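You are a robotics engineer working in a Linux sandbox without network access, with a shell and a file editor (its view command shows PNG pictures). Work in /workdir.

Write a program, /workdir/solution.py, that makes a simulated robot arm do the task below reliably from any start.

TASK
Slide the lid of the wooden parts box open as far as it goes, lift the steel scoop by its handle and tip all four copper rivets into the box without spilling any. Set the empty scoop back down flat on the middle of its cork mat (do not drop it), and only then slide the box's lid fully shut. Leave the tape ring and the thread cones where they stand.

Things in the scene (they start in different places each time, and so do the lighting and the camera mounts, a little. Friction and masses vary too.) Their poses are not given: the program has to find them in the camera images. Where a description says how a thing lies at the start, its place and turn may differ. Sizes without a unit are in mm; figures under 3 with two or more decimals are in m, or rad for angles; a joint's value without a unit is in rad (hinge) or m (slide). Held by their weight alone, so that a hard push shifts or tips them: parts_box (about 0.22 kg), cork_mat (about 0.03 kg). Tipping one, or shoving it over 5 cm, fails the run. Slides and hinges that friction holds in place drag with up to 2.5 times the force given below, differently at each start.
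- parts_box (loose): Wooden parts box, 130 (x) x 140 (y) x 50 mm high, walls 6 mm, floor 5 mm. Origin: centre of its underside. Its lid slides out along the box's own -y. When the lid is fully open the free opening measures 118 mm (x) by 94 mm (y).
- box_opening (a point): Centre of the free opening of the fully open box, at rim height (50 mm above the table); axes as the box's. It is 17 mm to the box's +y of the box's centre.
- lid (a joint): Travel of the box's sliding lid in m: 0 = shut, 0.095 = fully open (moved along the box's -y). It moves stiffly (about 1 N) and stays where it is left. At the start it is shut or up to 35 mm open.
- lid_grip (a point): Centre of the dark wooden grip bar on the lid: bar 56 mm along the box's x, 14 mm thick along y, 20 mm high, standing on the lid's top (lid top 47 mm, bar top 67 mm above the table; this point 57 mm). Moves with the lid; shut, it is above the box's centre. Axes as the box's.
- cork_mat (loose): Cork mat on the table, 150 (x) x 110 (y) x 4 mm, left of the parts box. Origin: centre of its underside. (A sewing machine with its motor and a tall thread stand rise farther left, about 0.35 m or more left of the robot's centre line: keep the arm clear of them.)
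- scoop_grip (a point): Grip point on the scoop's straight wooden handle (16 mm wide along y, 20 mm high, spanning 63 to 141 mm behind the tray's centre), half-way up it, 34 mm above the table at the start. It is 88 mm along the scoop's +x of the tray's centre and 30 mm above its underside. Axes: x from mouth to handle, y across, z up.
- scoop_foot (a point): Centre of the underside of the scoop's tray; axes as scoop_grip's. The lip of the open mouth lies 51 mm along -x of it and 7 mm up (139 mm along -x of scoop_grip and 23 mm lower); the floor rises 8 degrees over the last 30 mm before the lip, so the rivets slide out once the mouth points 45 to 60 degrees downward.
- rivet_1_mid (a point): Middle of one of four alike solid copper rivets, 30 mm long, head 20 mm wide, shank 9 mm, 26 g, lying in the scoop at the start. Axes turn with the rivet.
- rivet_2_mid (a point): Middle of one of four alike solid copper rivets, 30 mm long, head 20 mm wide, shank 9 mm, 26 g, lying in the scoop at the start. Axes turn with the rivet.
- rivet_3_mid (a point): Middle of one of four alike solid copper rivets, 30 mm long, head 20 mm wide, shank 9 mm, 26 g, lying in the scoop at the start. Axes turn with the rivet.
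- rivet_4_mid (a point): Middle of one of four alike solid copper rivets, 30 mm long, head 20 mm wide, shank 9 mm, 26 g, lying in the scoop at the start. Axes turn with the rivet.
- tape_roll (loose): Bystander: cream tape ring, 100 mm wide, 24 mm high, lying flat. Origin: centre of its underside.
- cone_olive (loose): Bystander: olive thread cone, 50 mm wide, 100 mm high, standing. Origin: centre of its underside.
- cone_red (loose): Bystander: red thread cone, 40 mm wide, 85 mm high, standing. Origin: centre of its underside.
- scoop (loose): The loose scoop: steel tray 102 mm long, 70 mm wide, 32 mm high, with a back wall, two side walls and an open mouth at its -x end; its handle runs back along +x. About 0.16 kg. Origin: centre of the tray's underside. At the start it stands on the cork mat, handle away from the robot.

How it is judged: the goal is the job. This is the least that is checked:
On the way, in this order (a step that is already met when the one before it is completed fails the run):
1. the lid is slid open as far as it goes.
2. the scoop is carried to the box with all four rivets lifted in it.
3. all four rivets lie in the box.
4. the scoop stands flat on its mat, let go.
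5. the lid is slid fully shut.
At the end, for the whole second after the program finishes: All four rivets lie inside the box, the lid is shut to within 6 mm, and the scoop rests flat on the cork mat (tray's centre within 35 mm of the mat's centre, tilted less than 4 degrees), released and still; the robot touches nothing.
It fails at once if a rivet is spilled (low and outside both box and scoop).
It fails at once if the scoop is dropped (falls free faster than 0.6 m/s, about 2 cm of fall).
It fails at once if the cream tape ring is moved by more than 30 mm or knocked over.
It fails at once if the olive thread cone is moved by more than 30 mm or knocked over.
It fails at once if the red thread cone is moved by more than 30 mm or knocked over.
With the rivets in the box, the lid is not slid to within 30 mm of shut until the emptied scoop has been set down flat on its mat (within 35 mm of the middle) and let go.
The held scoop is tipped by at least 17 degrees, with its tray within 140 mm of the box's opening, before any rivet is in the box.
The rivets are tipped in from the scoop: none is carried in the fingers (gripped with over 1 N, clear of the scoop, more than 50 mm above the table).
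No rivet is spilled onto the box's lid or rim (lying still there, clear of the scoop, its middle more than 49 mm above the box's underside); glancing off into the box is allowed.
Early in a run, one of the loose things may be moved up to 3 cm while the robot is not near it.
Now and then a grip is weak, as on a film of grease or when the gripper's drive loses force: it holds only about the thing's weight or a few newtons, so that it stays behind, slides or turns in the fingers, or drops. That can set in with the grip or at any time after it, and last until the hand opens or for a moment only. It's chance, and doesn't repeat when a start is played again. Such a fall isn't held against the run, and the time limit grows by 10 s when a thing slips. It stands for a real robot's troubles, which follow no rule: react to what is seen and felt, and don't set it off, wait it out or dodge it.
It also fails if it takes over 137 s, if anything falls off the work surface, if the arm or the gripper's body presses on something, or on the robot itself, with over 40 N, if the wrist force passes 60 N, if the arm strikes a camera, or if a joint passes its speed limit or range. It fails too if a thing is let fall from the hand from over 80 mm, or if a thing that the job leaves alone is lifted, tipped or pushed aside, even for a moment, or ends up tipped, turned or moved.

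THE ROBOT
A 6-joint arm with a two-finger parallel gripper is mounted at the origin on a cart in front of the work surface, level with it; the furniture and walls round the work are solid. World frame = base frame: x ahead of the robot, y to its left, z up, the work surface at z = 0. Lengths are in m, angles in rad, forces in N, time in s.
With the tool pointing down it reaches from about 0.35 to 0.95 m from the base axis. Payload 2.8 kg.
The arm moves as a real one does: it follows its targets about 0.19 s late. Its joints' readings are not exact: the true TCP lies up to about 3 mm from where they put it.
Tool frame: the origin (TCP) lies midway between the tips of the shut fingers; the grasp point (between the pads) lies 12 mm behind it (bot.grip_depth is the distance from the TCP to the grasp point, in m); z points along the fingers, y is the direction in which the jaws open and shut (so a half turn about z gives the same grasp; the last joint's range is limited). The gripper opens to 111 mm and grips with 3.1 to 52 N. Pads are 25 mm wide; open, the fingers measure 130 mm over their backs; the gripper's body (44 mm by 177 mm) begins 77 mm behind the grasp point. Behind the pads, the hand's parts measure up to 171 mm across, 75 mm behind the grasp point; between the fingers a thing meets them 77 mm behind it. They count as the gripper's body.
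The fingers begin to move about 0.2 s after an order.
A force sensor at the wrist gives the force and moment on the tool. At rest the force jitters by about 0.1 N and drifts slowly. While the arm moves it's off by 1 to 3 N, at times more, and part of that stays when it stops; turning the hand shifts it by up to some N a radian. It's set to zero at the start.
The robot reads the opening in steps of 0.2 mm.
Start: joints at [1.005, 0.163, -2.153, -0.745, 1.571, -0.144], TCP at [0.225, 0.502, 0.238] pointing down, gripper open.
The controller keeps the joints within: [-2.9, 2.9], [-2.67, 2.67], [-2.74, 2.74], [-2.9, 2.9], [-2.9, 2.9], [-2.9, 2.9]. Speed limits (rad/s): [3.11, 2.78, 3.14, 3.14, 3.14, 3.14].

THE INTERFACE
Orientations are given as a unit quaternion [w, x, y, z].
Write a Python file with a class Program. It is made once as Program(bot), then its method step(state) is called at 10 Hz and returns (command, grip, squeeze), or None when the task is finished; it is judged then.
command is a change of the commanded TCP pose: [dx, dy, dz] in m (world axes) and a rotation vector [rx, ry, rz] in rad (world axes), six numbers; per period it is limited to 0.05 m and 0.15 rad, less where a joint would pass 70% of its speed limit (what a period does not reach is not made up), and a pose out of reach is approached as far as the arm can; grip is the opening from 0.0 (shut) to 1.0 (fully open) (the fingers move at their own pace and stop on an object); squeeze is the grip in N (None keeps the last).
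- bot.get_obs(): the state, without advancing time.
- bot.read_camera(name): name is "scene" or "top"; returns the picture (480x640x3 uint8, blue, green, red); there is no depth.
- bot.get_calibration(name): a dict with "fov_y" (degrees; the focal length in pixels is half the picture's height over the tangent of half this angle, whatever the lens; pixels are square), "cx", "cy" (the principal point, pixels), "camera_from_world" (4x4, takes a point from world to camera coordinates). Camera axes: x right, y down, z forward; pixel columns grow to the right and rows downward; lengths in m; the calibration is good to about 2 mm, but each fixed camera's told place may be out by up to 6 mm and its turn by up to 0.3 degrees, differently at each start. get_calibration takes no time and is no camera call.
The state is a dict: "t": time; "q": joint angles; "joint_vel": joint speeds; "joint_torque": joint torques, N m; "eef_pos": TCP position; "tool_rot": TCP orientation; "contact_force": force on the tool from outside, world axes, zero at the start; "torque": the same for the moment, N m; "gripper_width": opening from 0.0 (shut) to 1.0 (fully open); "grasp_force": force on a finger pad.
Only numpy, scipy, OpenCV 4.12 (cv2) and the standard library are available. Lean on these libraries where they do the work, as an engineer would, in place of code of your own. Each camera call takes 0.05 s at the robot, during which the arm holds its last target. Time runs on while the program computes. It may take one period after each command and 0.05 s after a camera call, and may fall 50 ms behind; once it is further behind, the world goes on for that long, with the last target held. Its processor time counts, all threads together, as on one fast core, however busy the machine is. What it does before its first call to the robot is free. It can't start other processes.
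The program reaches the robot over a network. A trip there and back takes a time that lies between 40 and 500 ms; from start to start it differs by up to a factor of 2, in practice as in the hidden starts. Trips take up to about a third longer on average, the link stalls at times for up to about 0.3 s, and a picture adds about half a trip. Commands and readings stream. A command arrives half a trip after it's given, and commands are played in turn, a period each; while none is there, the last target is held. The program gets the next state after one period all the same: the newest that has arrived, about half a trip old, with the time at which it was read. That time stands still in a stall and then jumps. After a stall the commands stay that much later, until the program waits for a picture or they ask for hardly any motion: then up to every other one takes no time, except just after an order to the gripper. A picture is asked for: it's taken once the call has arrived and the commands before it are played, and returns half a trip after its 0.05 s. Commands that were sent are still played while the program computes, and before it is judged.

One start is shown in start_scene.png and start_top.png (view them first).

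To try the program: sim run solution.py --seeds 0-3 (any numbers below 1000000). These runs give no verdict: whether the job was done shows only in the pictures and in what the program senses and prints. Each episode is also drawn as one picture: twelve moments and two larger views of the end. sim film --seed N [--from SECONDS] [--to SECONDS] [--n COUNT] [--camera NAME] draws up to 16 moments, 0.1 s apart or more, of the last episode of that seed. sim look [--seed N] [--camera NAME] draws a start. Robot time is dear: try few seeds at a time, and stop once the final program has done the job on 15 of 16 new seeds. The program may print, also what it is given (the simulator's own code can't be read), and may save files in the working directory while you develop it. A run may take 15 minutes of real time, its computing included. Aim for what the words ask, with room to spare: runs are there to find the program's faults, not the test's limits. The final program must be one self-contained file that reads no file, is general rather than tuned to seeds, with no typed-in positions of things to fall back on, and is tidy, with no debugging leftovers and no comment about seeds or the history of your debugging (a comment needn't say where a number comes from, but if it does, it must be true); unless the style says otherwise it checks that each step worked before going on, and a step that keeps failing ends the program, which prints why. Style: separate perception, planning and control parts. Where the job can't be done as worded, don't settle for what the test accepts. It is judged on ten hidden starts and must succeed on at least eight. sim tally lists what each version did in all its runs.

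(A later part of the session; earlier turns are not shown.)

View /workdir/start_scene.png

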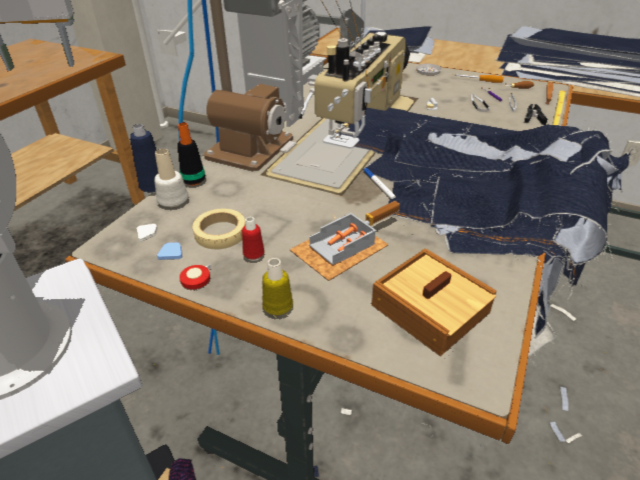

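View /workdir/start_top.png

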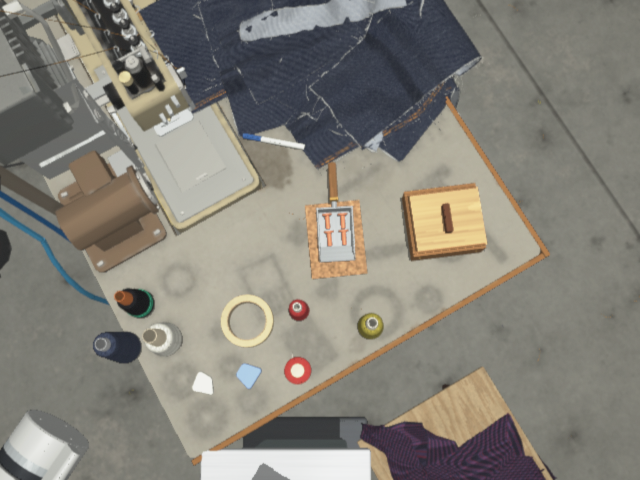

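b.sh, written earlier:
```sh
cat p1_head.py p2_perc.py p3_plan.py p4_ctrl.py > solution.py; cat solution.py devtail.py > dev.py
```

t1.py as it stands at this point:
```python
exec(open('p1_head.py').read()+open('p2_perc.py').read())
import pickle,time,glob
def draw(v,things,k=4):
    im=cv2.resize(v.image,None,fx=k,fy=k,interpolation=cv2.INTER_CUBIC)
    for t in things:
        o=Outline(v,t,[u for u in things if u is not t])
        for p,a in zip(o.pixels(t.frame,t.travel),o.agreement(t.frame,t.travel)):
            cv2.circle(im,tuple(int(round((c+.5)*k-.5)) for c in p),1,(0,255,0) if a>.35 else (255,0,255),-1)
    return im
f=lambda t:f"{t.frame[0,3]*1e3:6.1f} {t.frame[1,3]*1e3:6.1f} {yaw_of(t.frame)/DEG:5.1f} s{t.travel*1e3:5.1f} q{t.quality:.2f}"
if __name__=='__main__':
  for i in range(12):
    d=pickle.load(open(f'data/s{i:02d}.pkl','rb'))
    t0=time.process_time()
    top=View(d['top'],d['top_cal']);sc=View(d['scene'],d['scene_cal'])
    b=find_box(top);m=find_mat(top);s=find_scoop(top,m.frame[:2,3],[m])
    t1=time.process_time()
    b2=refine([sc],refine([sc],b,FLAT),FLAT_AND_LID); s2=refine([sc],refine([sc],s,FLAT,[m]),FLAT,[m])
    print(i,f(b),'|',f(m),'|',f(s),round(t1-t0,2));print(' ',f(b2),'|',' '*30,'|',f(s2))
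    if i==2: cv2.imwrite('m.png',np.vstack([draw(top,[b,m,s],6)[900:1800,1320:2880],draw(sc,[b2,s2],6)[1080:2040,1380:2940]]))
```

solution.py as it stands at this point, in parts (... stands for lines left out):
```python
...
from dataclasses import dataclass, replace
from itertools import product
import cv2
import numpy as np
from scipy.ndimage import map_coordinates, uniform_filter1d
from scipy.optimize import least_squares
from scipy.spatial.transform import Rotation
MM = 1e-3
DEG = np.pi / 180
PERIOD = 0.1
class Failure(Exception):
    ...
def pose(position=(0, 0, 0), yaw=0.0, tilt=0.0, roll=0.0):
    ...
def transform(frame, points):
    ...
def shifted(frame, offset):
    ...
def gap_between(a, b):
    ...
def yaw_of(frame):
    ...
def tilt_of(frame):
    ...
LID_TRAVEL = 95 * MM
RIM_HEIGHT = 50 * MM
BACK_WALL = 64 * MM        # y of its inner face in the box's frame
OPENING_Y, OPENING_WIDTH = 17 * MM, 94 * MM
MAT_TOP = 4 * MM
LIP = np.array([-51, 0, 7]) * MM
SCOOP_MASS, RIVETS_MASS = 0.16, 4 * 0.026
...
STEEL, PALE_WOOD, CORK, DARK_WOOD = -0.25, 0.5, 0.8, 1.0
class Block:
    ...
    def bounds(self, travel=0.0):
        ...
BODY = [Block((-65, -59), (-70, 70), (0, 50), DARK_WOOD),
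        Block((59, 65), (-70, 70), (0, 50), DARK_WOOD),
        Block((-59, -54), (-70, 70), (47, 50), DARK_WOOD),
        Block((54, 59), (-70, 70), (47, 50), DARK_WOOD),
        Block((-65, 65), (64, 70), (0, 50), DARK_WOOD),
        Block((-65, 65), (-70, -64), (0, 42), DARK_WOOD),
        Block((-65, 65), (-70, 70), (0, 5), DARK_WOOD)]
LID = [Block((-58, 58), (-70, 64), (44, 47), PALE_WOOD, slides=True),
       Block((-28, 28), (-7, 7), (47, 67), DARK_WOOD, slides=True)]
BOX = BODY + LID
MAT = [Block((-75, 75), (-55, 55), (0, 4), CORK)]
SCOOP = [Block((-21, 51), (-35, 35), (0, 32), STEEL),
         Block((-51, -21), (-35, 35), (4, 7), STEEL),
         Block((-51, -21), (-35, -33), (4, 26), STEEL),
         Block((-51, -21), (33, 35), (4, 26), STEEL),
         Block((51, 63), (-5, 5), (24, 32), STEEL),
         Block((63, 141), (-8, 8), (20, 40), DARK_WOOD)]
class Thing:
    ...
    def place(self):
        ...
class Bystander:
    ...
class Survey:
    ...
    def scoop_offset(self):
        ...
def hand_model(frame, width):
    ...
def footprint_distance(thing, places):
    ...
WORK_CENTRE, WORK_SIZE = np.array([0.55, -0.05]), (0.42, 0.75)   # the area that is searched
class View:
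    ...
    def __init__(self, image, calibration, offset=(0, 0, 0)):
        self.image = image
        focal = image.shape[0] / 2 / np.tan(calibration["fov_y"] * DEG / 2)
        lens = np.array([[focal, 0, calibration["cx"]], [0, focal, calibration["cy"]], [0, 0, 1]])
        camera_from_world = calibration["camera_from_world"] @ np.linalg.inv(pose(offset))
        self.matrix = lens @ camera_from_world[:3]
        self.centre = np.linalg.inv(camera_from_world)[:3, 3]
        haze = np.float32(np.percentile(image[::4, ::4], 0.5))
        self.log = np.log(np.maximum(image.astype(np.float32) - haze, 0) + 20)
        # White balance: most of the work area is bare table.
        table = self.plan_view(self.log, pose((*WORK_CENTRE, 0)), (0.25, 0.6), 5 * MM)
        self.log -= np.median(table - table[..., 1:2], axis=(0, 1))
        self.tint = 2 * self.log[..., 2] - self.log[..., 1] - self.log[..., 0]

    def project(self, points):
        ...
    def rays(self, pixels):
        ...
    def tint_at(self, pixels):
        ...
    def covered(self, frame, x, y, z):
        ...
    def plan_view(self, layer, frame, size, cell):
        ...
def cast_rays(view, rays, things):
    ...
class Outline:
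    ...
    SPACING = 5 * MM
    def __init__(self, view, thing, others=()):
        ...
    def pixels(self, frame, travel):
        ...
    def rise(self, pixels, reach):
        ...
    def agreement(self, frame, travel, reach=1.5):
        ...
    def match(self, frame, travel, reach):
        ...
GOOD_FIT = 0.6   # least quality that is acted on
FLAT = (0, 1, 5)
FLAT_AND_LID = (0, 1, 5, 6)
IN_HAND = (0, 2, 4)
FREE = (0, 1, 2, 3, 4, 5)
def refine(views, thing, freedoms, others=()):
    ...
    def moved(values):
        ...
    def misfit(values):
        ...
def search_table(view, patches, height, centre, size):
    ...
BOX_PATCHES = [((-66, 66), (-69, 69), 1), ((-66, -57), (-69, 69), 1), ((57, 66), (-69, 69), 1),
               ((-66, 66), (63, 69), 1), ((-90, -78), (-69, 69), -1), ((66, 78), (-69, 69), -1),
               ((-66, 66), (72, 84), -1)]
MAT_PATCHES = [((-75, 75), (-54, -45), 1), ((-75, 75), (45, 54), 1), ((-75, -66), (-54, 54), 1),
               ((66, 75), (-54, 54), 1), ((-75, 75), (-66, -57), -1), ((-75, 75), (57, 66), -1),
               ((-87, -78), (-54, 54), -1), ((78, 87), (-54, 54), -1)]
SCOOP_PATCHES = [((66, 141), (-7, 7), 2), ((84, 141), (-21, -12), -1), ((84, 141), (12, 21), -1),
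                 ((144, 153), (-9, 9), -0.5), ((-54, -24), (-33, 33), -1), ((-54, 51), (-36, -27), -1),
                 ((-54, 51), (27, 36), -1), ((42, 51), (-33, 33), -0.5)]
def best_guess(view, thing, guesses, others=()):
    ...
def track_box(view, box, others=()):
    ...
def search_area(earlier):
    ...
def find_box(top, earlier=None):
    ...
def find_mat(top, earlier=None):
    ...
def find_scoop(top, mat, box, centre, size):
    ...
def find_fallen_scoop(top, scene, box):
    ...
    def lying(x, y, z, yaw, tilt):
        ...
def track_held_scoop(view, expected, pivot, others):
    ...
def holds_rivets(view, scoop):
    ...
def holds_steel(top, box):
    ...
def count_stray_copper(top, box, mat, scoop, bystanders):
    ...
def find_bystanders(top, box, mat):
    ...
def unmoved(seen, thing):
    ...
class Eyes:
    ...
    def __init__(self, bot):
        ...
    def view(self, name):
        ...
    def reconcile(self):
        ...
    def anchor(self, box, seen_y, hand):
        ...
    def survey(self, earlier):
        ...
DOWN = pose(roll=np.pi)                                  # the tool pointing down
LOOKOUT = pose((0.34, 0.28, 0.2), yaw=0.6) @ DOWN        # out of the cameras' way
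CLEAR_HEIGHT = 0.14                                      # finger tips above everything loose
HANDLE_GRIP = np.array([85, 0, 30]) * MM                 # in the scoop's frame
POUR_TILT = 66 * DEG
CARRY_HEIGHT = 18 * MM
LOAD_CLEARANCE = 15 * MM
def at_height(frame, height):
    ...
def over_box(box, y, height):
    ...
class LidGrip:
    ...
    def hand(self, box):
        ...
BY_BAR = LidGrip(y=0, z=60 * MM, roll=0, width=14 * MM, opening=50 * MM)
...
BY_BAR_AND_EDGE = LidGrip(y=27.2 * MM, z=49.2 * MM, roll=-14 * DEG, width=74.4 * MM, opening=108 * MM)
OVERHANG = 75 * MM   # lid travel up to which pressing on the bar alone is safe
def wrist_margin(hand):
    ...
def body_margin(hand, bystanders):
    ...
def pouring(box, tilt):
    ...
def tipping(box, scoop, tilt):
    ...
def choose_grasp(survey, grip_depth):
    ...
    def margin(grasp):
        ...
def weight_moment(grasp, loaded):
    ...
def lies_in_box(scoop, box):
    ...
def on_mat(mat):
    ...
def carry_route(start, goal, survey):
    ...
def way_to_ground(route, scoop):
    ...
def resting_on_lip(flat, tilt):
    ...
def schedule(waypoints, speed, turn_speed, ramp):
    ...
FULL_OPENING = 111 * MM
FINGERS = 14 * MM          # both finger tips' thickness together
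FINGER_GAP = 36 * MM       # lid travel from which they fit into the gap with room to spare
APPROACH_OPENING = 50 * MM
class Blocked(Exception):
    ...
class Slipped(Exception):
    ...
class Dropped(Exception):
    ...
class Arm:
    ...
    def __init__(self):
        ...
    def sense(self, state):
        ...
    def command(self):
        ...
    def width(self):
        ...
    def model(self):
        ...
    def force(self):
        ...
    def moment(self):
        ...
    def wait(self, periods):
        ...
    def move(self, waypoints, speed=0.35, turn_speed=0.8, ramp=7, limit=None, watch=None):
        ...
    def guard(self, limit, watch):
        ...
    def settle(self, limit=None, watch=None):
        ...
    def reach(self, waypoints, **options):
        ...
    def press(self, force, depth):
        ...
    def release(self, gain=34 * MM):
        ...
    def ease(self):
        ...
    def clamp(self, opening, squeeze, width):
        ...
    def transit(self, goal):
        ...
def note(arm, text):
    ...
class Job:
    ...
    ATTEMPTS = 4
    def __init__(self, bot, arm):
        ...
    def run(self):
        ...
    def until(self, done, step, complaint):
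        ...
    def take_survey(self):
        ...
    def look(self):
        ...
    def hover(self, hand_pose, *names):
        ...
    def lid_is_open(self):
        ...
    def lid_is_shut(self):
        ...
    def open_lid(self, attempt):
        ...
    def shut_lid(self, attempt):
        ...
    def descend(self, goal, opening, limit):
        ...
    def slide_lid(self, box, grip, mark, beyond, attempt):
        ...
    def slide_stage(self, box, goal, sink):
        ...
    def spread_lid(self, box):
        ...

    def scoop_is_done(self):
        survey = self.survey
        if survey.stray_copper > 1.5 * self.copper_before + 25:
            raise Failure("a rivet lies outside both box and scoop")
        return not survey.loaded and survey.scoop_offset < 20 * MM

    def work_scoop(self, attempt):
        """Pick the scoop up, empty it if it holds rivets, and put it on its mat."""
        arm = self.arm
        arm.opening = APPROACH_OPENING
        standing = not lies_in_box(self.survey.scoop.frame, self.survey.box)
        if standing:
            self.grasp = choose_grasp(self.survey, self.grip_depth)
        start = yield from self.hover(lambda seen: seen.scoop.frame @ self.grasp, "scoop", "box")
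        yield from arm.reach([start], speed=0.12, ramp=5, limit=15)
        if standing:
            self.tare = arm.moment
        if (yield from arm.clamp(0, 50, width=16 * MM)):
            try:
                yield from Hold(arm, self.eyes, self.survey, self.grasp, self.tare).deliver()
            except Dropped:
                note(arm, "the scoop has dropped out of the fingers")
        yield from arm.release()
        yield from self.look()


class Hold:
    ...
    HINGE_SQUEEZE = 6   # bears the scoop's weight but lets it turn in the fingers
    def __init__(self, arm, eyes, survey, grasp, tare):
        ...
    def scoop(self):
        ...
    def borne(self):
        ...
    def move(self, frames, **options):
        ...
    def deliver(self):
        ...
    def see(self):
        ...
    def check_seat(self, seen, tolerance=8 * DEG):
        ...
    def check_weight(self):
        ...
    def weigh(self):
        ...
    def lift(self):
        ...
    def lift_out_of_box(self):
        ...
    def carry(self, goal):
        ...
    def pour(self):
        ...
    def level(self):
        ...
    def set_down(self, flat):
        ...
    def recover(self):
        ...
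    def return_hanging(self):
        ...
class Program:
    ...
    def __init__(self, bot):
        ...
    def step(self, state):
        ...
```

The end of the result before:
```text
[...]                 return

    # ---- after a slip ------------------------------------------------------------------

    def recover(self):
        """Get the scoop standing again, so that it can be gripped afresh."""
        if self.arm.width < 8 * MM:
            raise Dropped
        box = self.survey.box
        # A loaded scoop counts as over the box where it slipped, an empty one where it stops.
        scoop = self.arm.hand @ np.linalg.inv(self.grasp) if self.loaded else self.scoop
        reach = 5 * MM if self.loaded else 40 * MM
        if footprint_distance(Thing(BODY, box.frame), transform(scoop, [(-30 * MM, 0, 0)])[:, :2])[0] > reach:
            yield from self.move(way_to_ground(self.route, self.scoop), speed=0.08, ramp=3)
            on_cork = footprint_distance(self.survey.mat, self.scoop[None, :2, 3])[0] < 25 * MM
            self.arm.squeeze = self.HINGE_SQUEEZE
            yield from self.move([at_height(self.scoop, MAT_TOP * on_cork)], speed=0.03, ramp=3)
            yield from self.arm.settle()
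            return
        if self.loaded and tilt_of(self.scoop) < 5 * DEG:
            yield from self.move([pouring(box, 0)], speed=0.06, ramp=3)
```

```bash
cd /workdir && tail -n 75 solution.py; cat devtail.py; sim run solution.py --seeds 200-203
```

```text
        self.loaded = False
        yield from self.weigh()
        self.check_seat(self.see()[0])

    def set_down(self, flat):
        """Lower the scoop in small steps until the ground takes its weight."""
        yield from self.move([shifted(flat, (0, 0, 6 * MM))], speed=0.04, ramp=3)
        for height in np.arange(1, -10, -1.5) * MM:
            yield from self.move([shifted(flat, (0, 0, height))], speed=0.012, ramp=3)
            yield from self.arm.wait(9)
            if self.borne < 0.4:
                return

    # ---- after a slip ------------------------------------------------------------------

    def recover(self):
        """Get the scoop standing again, so that it can be gripped afresh."""
        if self.arm.width < 8 * MM:
            raise Dropped
        box = self.survey.box
        # A loaded scoop counts as over the box where it slipped, an empty one where it stops.
        scoop = self.arm.hand @ np.linalg.inv(self.grasp) if self.loaded else self.scoop
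        reach = 5 * MM if self.loaded else 40 * MM
        if footprint_distance(Thing(BODY, box.frame), transform(scoop, [(-30 * MM, 0, 0)])[:, :2])[0] > reach:
            yield from self.move(way_to_ground(self.route, self.scoop), speed=0.08, ramp=3)
            on_cork = footprint_distance(self.survey.mat, self.scoop[None, :2, 3])[0] < 25 * MM
            self.arm.squeeze = self.HINGE_SQUEEZE
            yield from self.move([at_height(self.scoop, MAT_TOP * on_cork)], speed=0.03, ramp=3)
            yield from self.arm.settle()
            return
        if self.loaded and tilt_of(self.scoop) < 5 * DEG:
            yield from self.move([pouring(box, 0)], speed=0.06, ramp=3)
            yield from self.pour()
        yield from self.return_hanging()

    def return_hanging(self):
        """Lift the empty scoop out of the box however it hangs, and lay it on the mat lip first."""
        arm, home = self.arm, on_mat(self.survey.mat)
        pivot = transform(self.scoop, HANDLE_GRIP)
        rise = (0, 0, RIM_HEIGHT + 0.16 - pivot[2])
        raised = shifted(self.scoop, rise)
        level = pose(pivot + rise, yaw_of(raised)) @ pose(-HANDLE_GRIP)
        route = [at_height(frame, level[2, 3] + max(frame[2, 3] - RIM_HEIGHT - LOAD_CLEARANCE, 0))
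                 for frame in carry_route(level, home, self.survey)]
        yield from self.move([raised, level, *route], speed=0.15, turn_speed=0.6, ramp=5)
        yield from arm.settle()
        seen, _ = self.see()
        # The hand keeps its attitude and follows the arc that the held spot takes about the lip.
        held_at = transform(np.linalg.inv(seen.frame), transform(self.scoop, HANDLE_GRIP))
        arc = [shifted(home, transform(resting_on_lip(home, tilt), held_at) - transform(home, HANDLE_GRIP))
               for tilt in np.linspace(max(tilt_of(seen.frame), 0), 0, 12)]
        yield from self.move([shifted(arc[0], (0, 0, 0.03)), shifted(arc[0], (0, 0, 3 * MM))], speed=0.08, ramp=5)
        arm.squeeze = self.HINGE_SQUEEZE
        yield from self.move(arc, speed=0.06, ramp=3)
        yield from arm.settle()


class Program:
    """Runs the job one period at a time."""

    def __init__(self, bot):
        self.arm = Arm()
        self.job = Job(bot, self.arm)
        self.steps = self.job.run()

    def step(self, state):
        self.arm.sense(state)
        try:
            next(self.steps)
        except StopIteration:
            return None
        except Failure as failure:
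            note(self.arm, f"stopped: {failure}")
            return None
        return self.arm.command()

# ---------------- development harness ----------------
import pickle, time, traceback
_P=Program; LOG=[]; PICS=[]; NOW=[0,'']
_f=lambda t:f"{t.frame[0,3]*1e3:.1f} {t.frame[1,3]*1e3:.1f} {t.frame[2,3]*1e3:.1f} y{yaw_of(t.frame)/DEG:.1f} t{tilt_of(t.frame)/DEG:.1f} s{t.travel*1e3:.1f} q{t.quality:.2f}"
def _wrap(name,extra=lambda a,r:''):
    g=globals()[name]
    def w(*a,**k):
        r=g(*a,**k); print(f"  {NOW[0]:.1f} {name} {_f(r)} {extra(a,r)}"); return r
    globals()[name]=w
_wrap('track_box');_wrap('track_held_scoop',lambda a,r:'rel %s %.1f riv %d'%(np.round((np.linalg.inv(a[1])@r.frame)[:3,3]*1e3,1),tilt_of(np.linalg.inv(a[1])@r.frame)/DEG,holds_rivets(a[0],r)))
_sv=Eyes.survey
def _s(self,*a):
    r=_sv(self,*a)
    print(f"  {NOW[0]:.1f} survey",r and f"box {_f(r.box)} | mat {_f(r.mat)} | scoop {_f(r.scoop)} L{int(r.loaded)}S{r.stray_copper} off {np.round(self.offsets['top'][:2]*1e3,1)}");return r
Eyes.survey=_s
_w=Hold.weigh
def _weigh(s):
    yield from _w(s); print('  weigh',round(s.full_moment/weight_moment(s.grasp,s.loaded),2))
Hold.weigh=_weigh
class Program(_P):
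    def __init__(s,bot):
        super().__init__(bot); ev=s.job.eyes.view
        s.tag='%.3f'%abs(bot.get_calibration('top')['camera_from_world'][0,3]*1e3); print('tag',s.tag)
        def view(n):
            v=ev(n);PICS.append((f'{NOW[0]:.1f}',n,v.image,bot.get_calibration(n),s.arm.target.copy(),s.job.eyes.offsets[n].copy()));return v
        s.job.eyes.view=view
    def step(s,st):
        NOW[0]=st['t']
        try:r=super().step(st)
        except Exception: traceback.print_exc(); print(traceback.format_exc()); r=None
        g=s.steps;n=[]
        while g is not None and g.gi_frame is not None:n.append(g.gi_code.co_name);g=g.gi_yieldfrom
        n=[x for x in n if x not in('run','until','move')];NOW[1]='.'.join(x[:5] for x in n[-2:])
        LOG.append((NOW[1],dict(st),s.arm.target.copy()))
        if r is None:print('lean',s.job.grasp is not None and round(np.arcsin(s.job.grasp[0,2])/DEG))
        if r is None:pickle.dump((LOG,PICS),open(f'/workdir/data/r{s.tag}.pkl','wb'))
        else:r=inject(s,n,r)
        return r
def inject(s,n,r):return r
seed 200: ran (85.97 s, 1.62 s of it while the program computed)
  peaks (forces smoothed over 0.04 s; joint_speed as a share of its limit): {'wrist_N': 24.88, 'joint_speed': 0.36}
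  printed:
      5.9 s: something seems to have been moved
     83.8 s: done: the lid is 0.1 mm from shut, the empty scoop 0.7 mm from the mat's middle
seed 201: ran (92.57 s, 1.7 s of it while the program computed)
  peaks (forces smoothed over 0.04 s; joint_speed as a share of its limit): {'wrist_N': 26.37, 'joint_speed': 0.37}
  printed:
      6.2 s: something seems to have been moved
     90.3 s: done: the lid is -0.4 mm from shut, the empty scoop 0.5 mm from the mat's middle
seed 202: ran (96.62 s, 1.64 s of it while the program computed)
  peaks (forces smoothed over 0.04 s; joint_speed as a share of its limit): {'wrist_N': 22.69, 'joint_speed': 0.37}
  printed:
      6.9 s: something seems to have been moved
     94.1 s: done: the lid is -0.2 mm from shut, the empty scoop 2.5 mm from the mat's middle
seed 203: ran (83.95 s, 1.49 s of it while the program computed)
  peaks (forces smoothed over 0.04 s; joint_speed as a share of its limit): {'wrist_N': 25.85, 'joint_speed': 0.33}
  printed:
     81.8 s: done: the lid is -0.6 mm from shut, the empty scoop 0.5 mm from the mat's middle
seed 200 drawn, picture: /workdir/pics/film_42_200.png
seed 201 drawn, picture: /workdir/pics/film_42_201.png
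seed 202 drawn, picture: /workdir/pics/film_42_202.png
seed 203 drawn, picture: /workdir/pics/film_42_203.png
4 run
```

View /workdir/pics/film_42_200.png

View /workdir/pics/film_42_201.png

View /workdir/pics/film_42_202.png

View /workdir/pics/film_42_203.png

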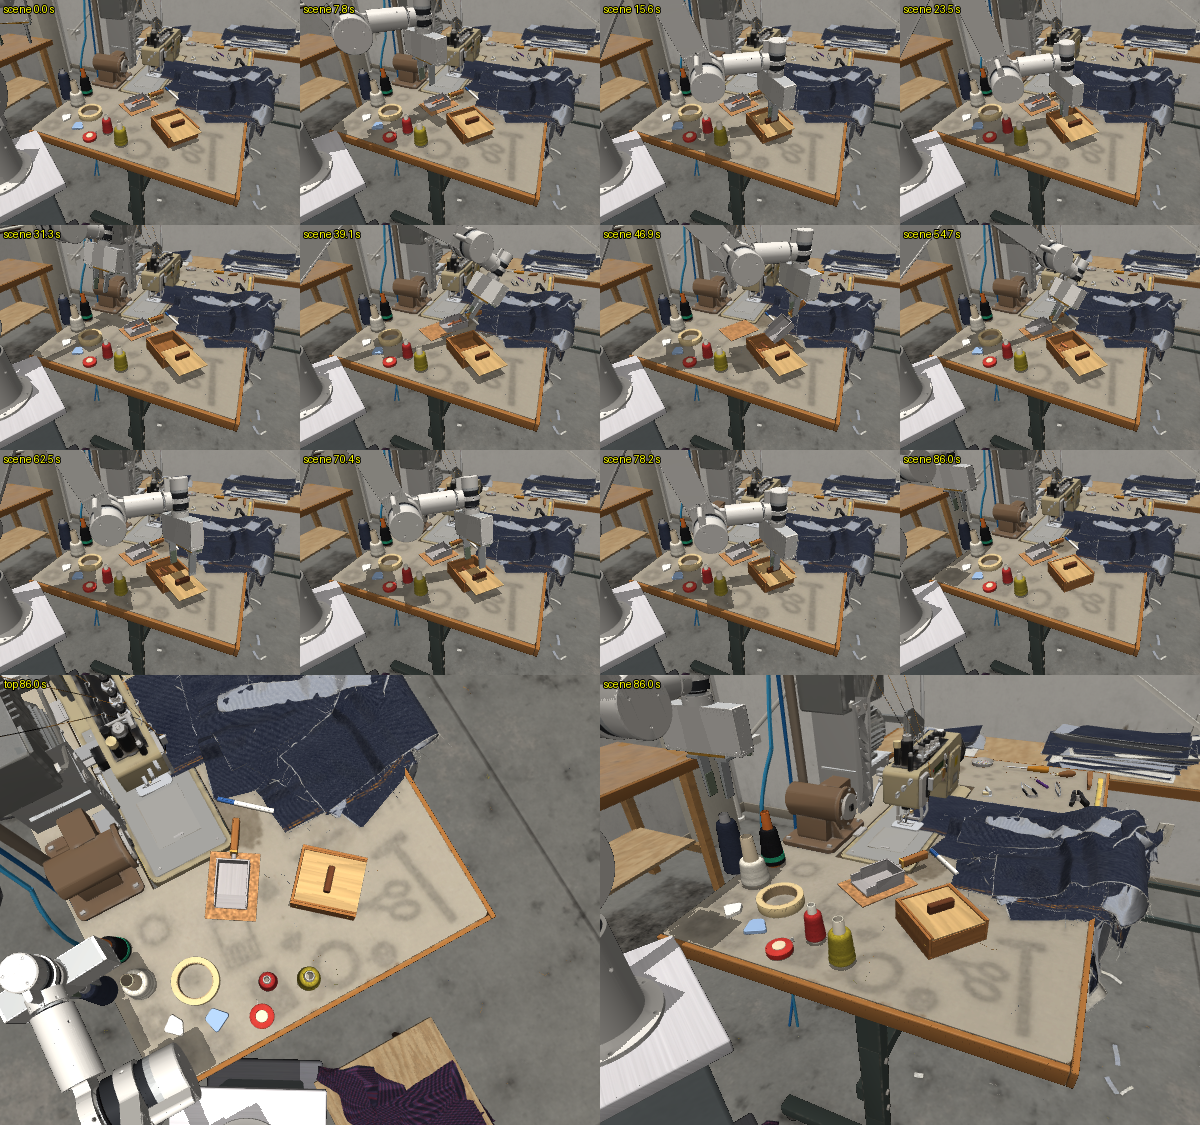

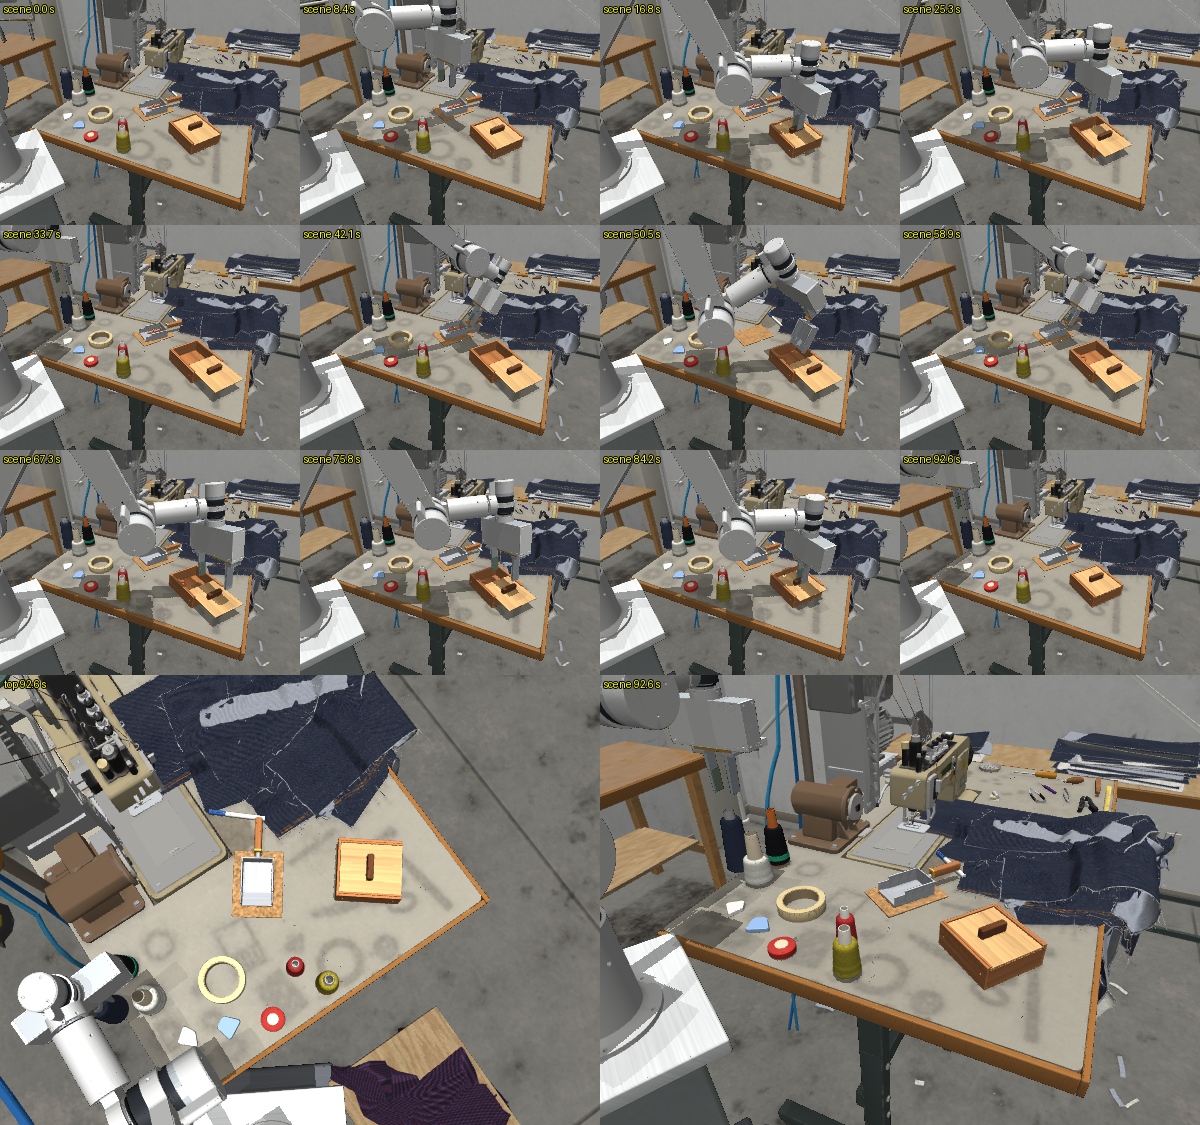

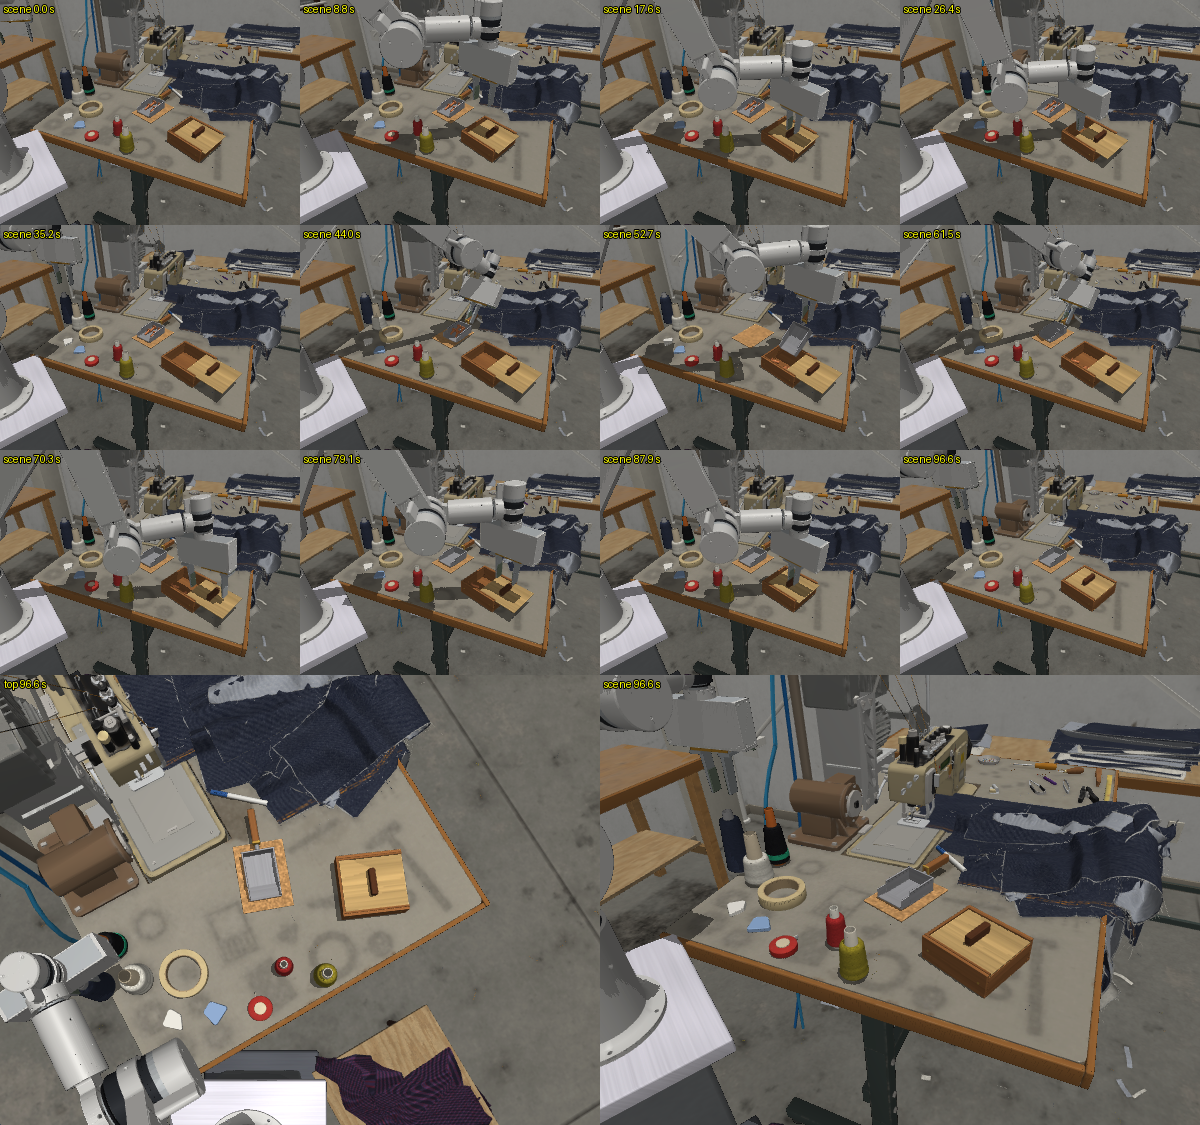

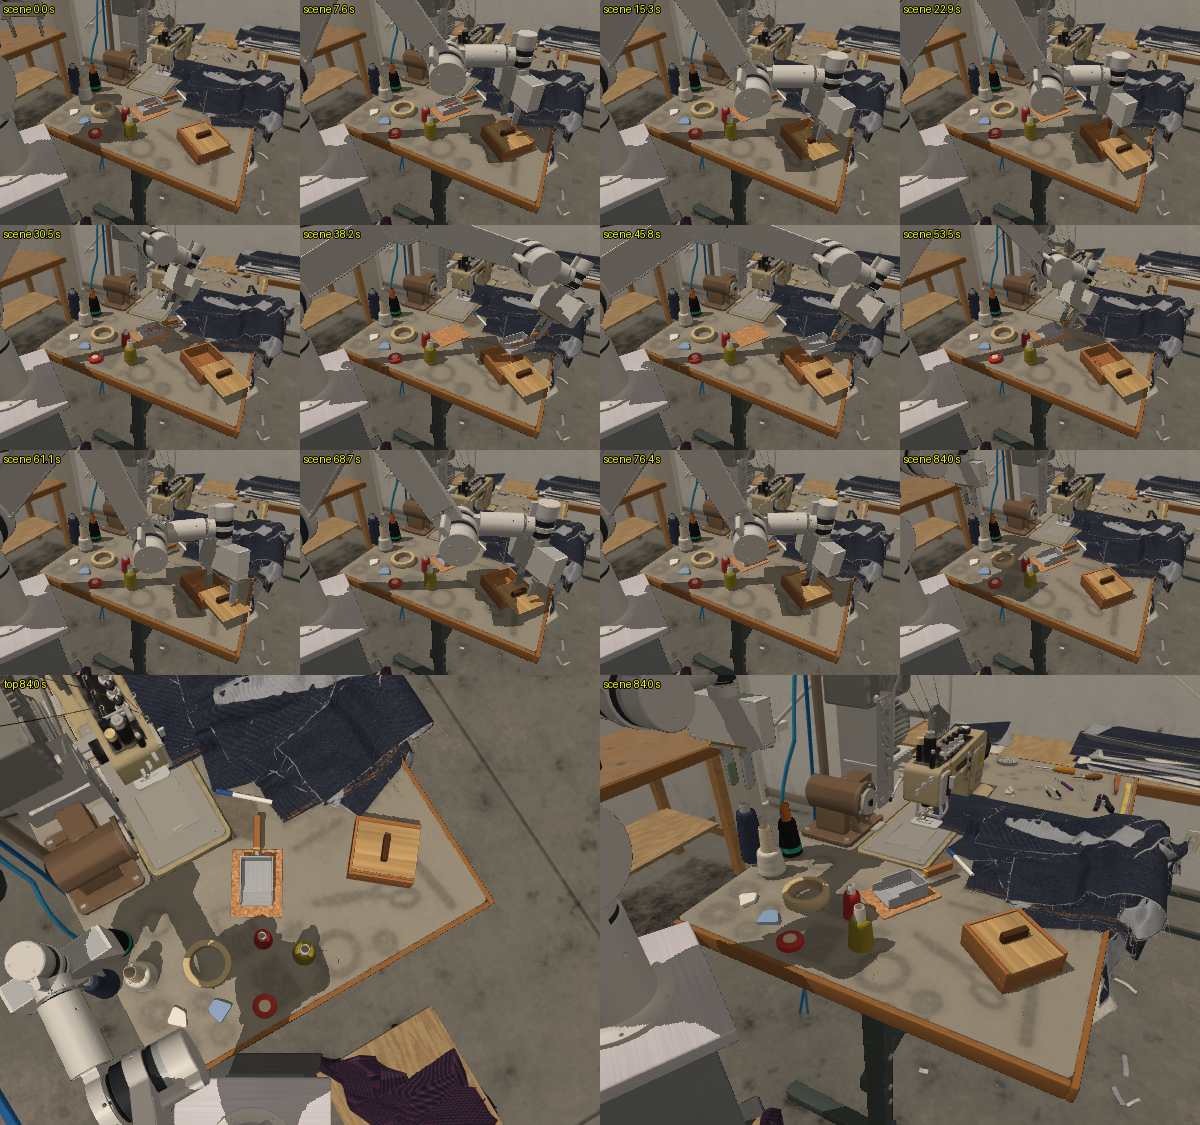

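```bash
cd /workdir && python3 - <<'E'
import ast,re,collections
src=open('solution.py').read()
t=ast.parse(src)
loads=collections.Counter()
defs=set()
for n in ast.walk(t):
    if isinstance(n,ast.Name):
        (loads.update([n.id]) if isinstance(n.ctx,ast.Load) else defs.add(n.id))
    elif isinstance(n,ast.Attribute):
        (loads.update(['.'+n.attr]) if isinstance(n.ctx,ast.Load) else defs.add('.'+n.attr))
    elif isinstance(n,(ast.FunctionDef,ast.ClassDef)): defs.add('def '+n.name)
for d in sorted(defs):
    if d.startswith('def '):
        k=d[4:]
        if not loads[k] and not loads['.'+k]: print(d)
    elif not loads[d] and not loads['.'+d]: print(d)
for f in ast.walk(t):
    if isinstance(f,ast.FunctionDef):
        used={n.id for n in ast.walk(f) if isinstance(n,ast.Name)}
        for a in f.args.args:
            if a.arg not in used: print('arg',f.name,a.arg)
E
grep -n -i "seed\|debug\|todo\|earlier version" solution.py
```

```text
.image
_
def Program
def __init__
arg wait self
arg work_scoop attempt
```

```bash
cd /workdir && python3 - <<'E'
s=open('p2_perc.py').read()
s=s.replace("        self.image = image\n","");open('p2_perc.py','w').write(s)
s=open('p4_ctrl.py').read()
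s=s.replace("def work_scoop(self, attempt):","def work_scoop(self, _attempt):");open('p4_ctrl.py','w').write(s)
s=open('devtail.py').read()
s=s.replace("_sv=Eyes.survey","_vi=View.__init__\ndef _v(s,im,*a):_vi(s,im,*a);s.image=im\nView.__init__=_v\n_sv=Eyes.survey");open('devtail.py','w').write(s)
E
cp solution.py /tmp/prev.py; sh b.sh; diff /tmp/prev.py solution.py; sim run solution.py --seeds 204-207
```

```text
175d174
<         self.image = image
1010c1009
<     def work_scoop(self, attempt):
---
>     def work_scoop(self, _attempt):
seed 204: ran (88.23 s, 1.62 s of it while the program computed)
  peaks (forces smoothed over 0.04 s; joint_speed as a share of its limit): {'wrist_N': 25.88, 'joint_speed': 0.33}
  printed:
      6.2 s: something seems to have been moved
     85.9 s: done: the lid is -0.0 mm from shut, the empty scoop 0.7 mm from the mat's middle
seed 205: ran (80.73 s, 1.45 s of it while the program computed)
  peaks (forces smoothed over 0.04 s; joint_speed as a share of its limit): {'wrist_N': 22.65, 'joint_speed': 0.37}
  printed:
     78.6 s: done: the lid is -0.0 mm from shut, the empty scoop 0.8 mm from the mat's middle
seed 206: ran (87.63 s, 1.57 s of it while the program computed)
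  peaks (forces smoothed over 0.04 s; joint_speed as a share of its limit): {'wrist_N': 22.77, 'joint_speed': 0.37}
  printed:
      6.0 s: something seems to have been moved
     85.4 s: done: the lid is -0.3 mm from shut, the empty scoop 0.4 mm from the mat's middle
seed 207: ran (89.64 s, 1.72 s of it while the program computed)
  peaks (forces smoothed over 0.04 s; joint_speed as a share of its limit): {'wrist_N': 23.39, 'joint_speed': 0.36}
  printed:
      6.2 s: something seems to have been moved
     87.3 s: done: the lid is -0.7 mm from shut, the empty scoop 2.2 mm from the mat's middle
seed 204 drawn, picture: /workdir/pics/film_46_204.png
seed 205 drawn, picture: /workdir/pics/film_46_205.png
seed 206 drawn, picture: /workdir/pics/film_46_206.png
seed 207 drawn, picture: /workdir/pics/film_46_207.png
4 run
```

View /workdir/pics/film_46_204.png

View /workdir/pics/film_46_205.png

View /workdir/pics/film_46_206.png

View /workdir/pics/film_46_207.png

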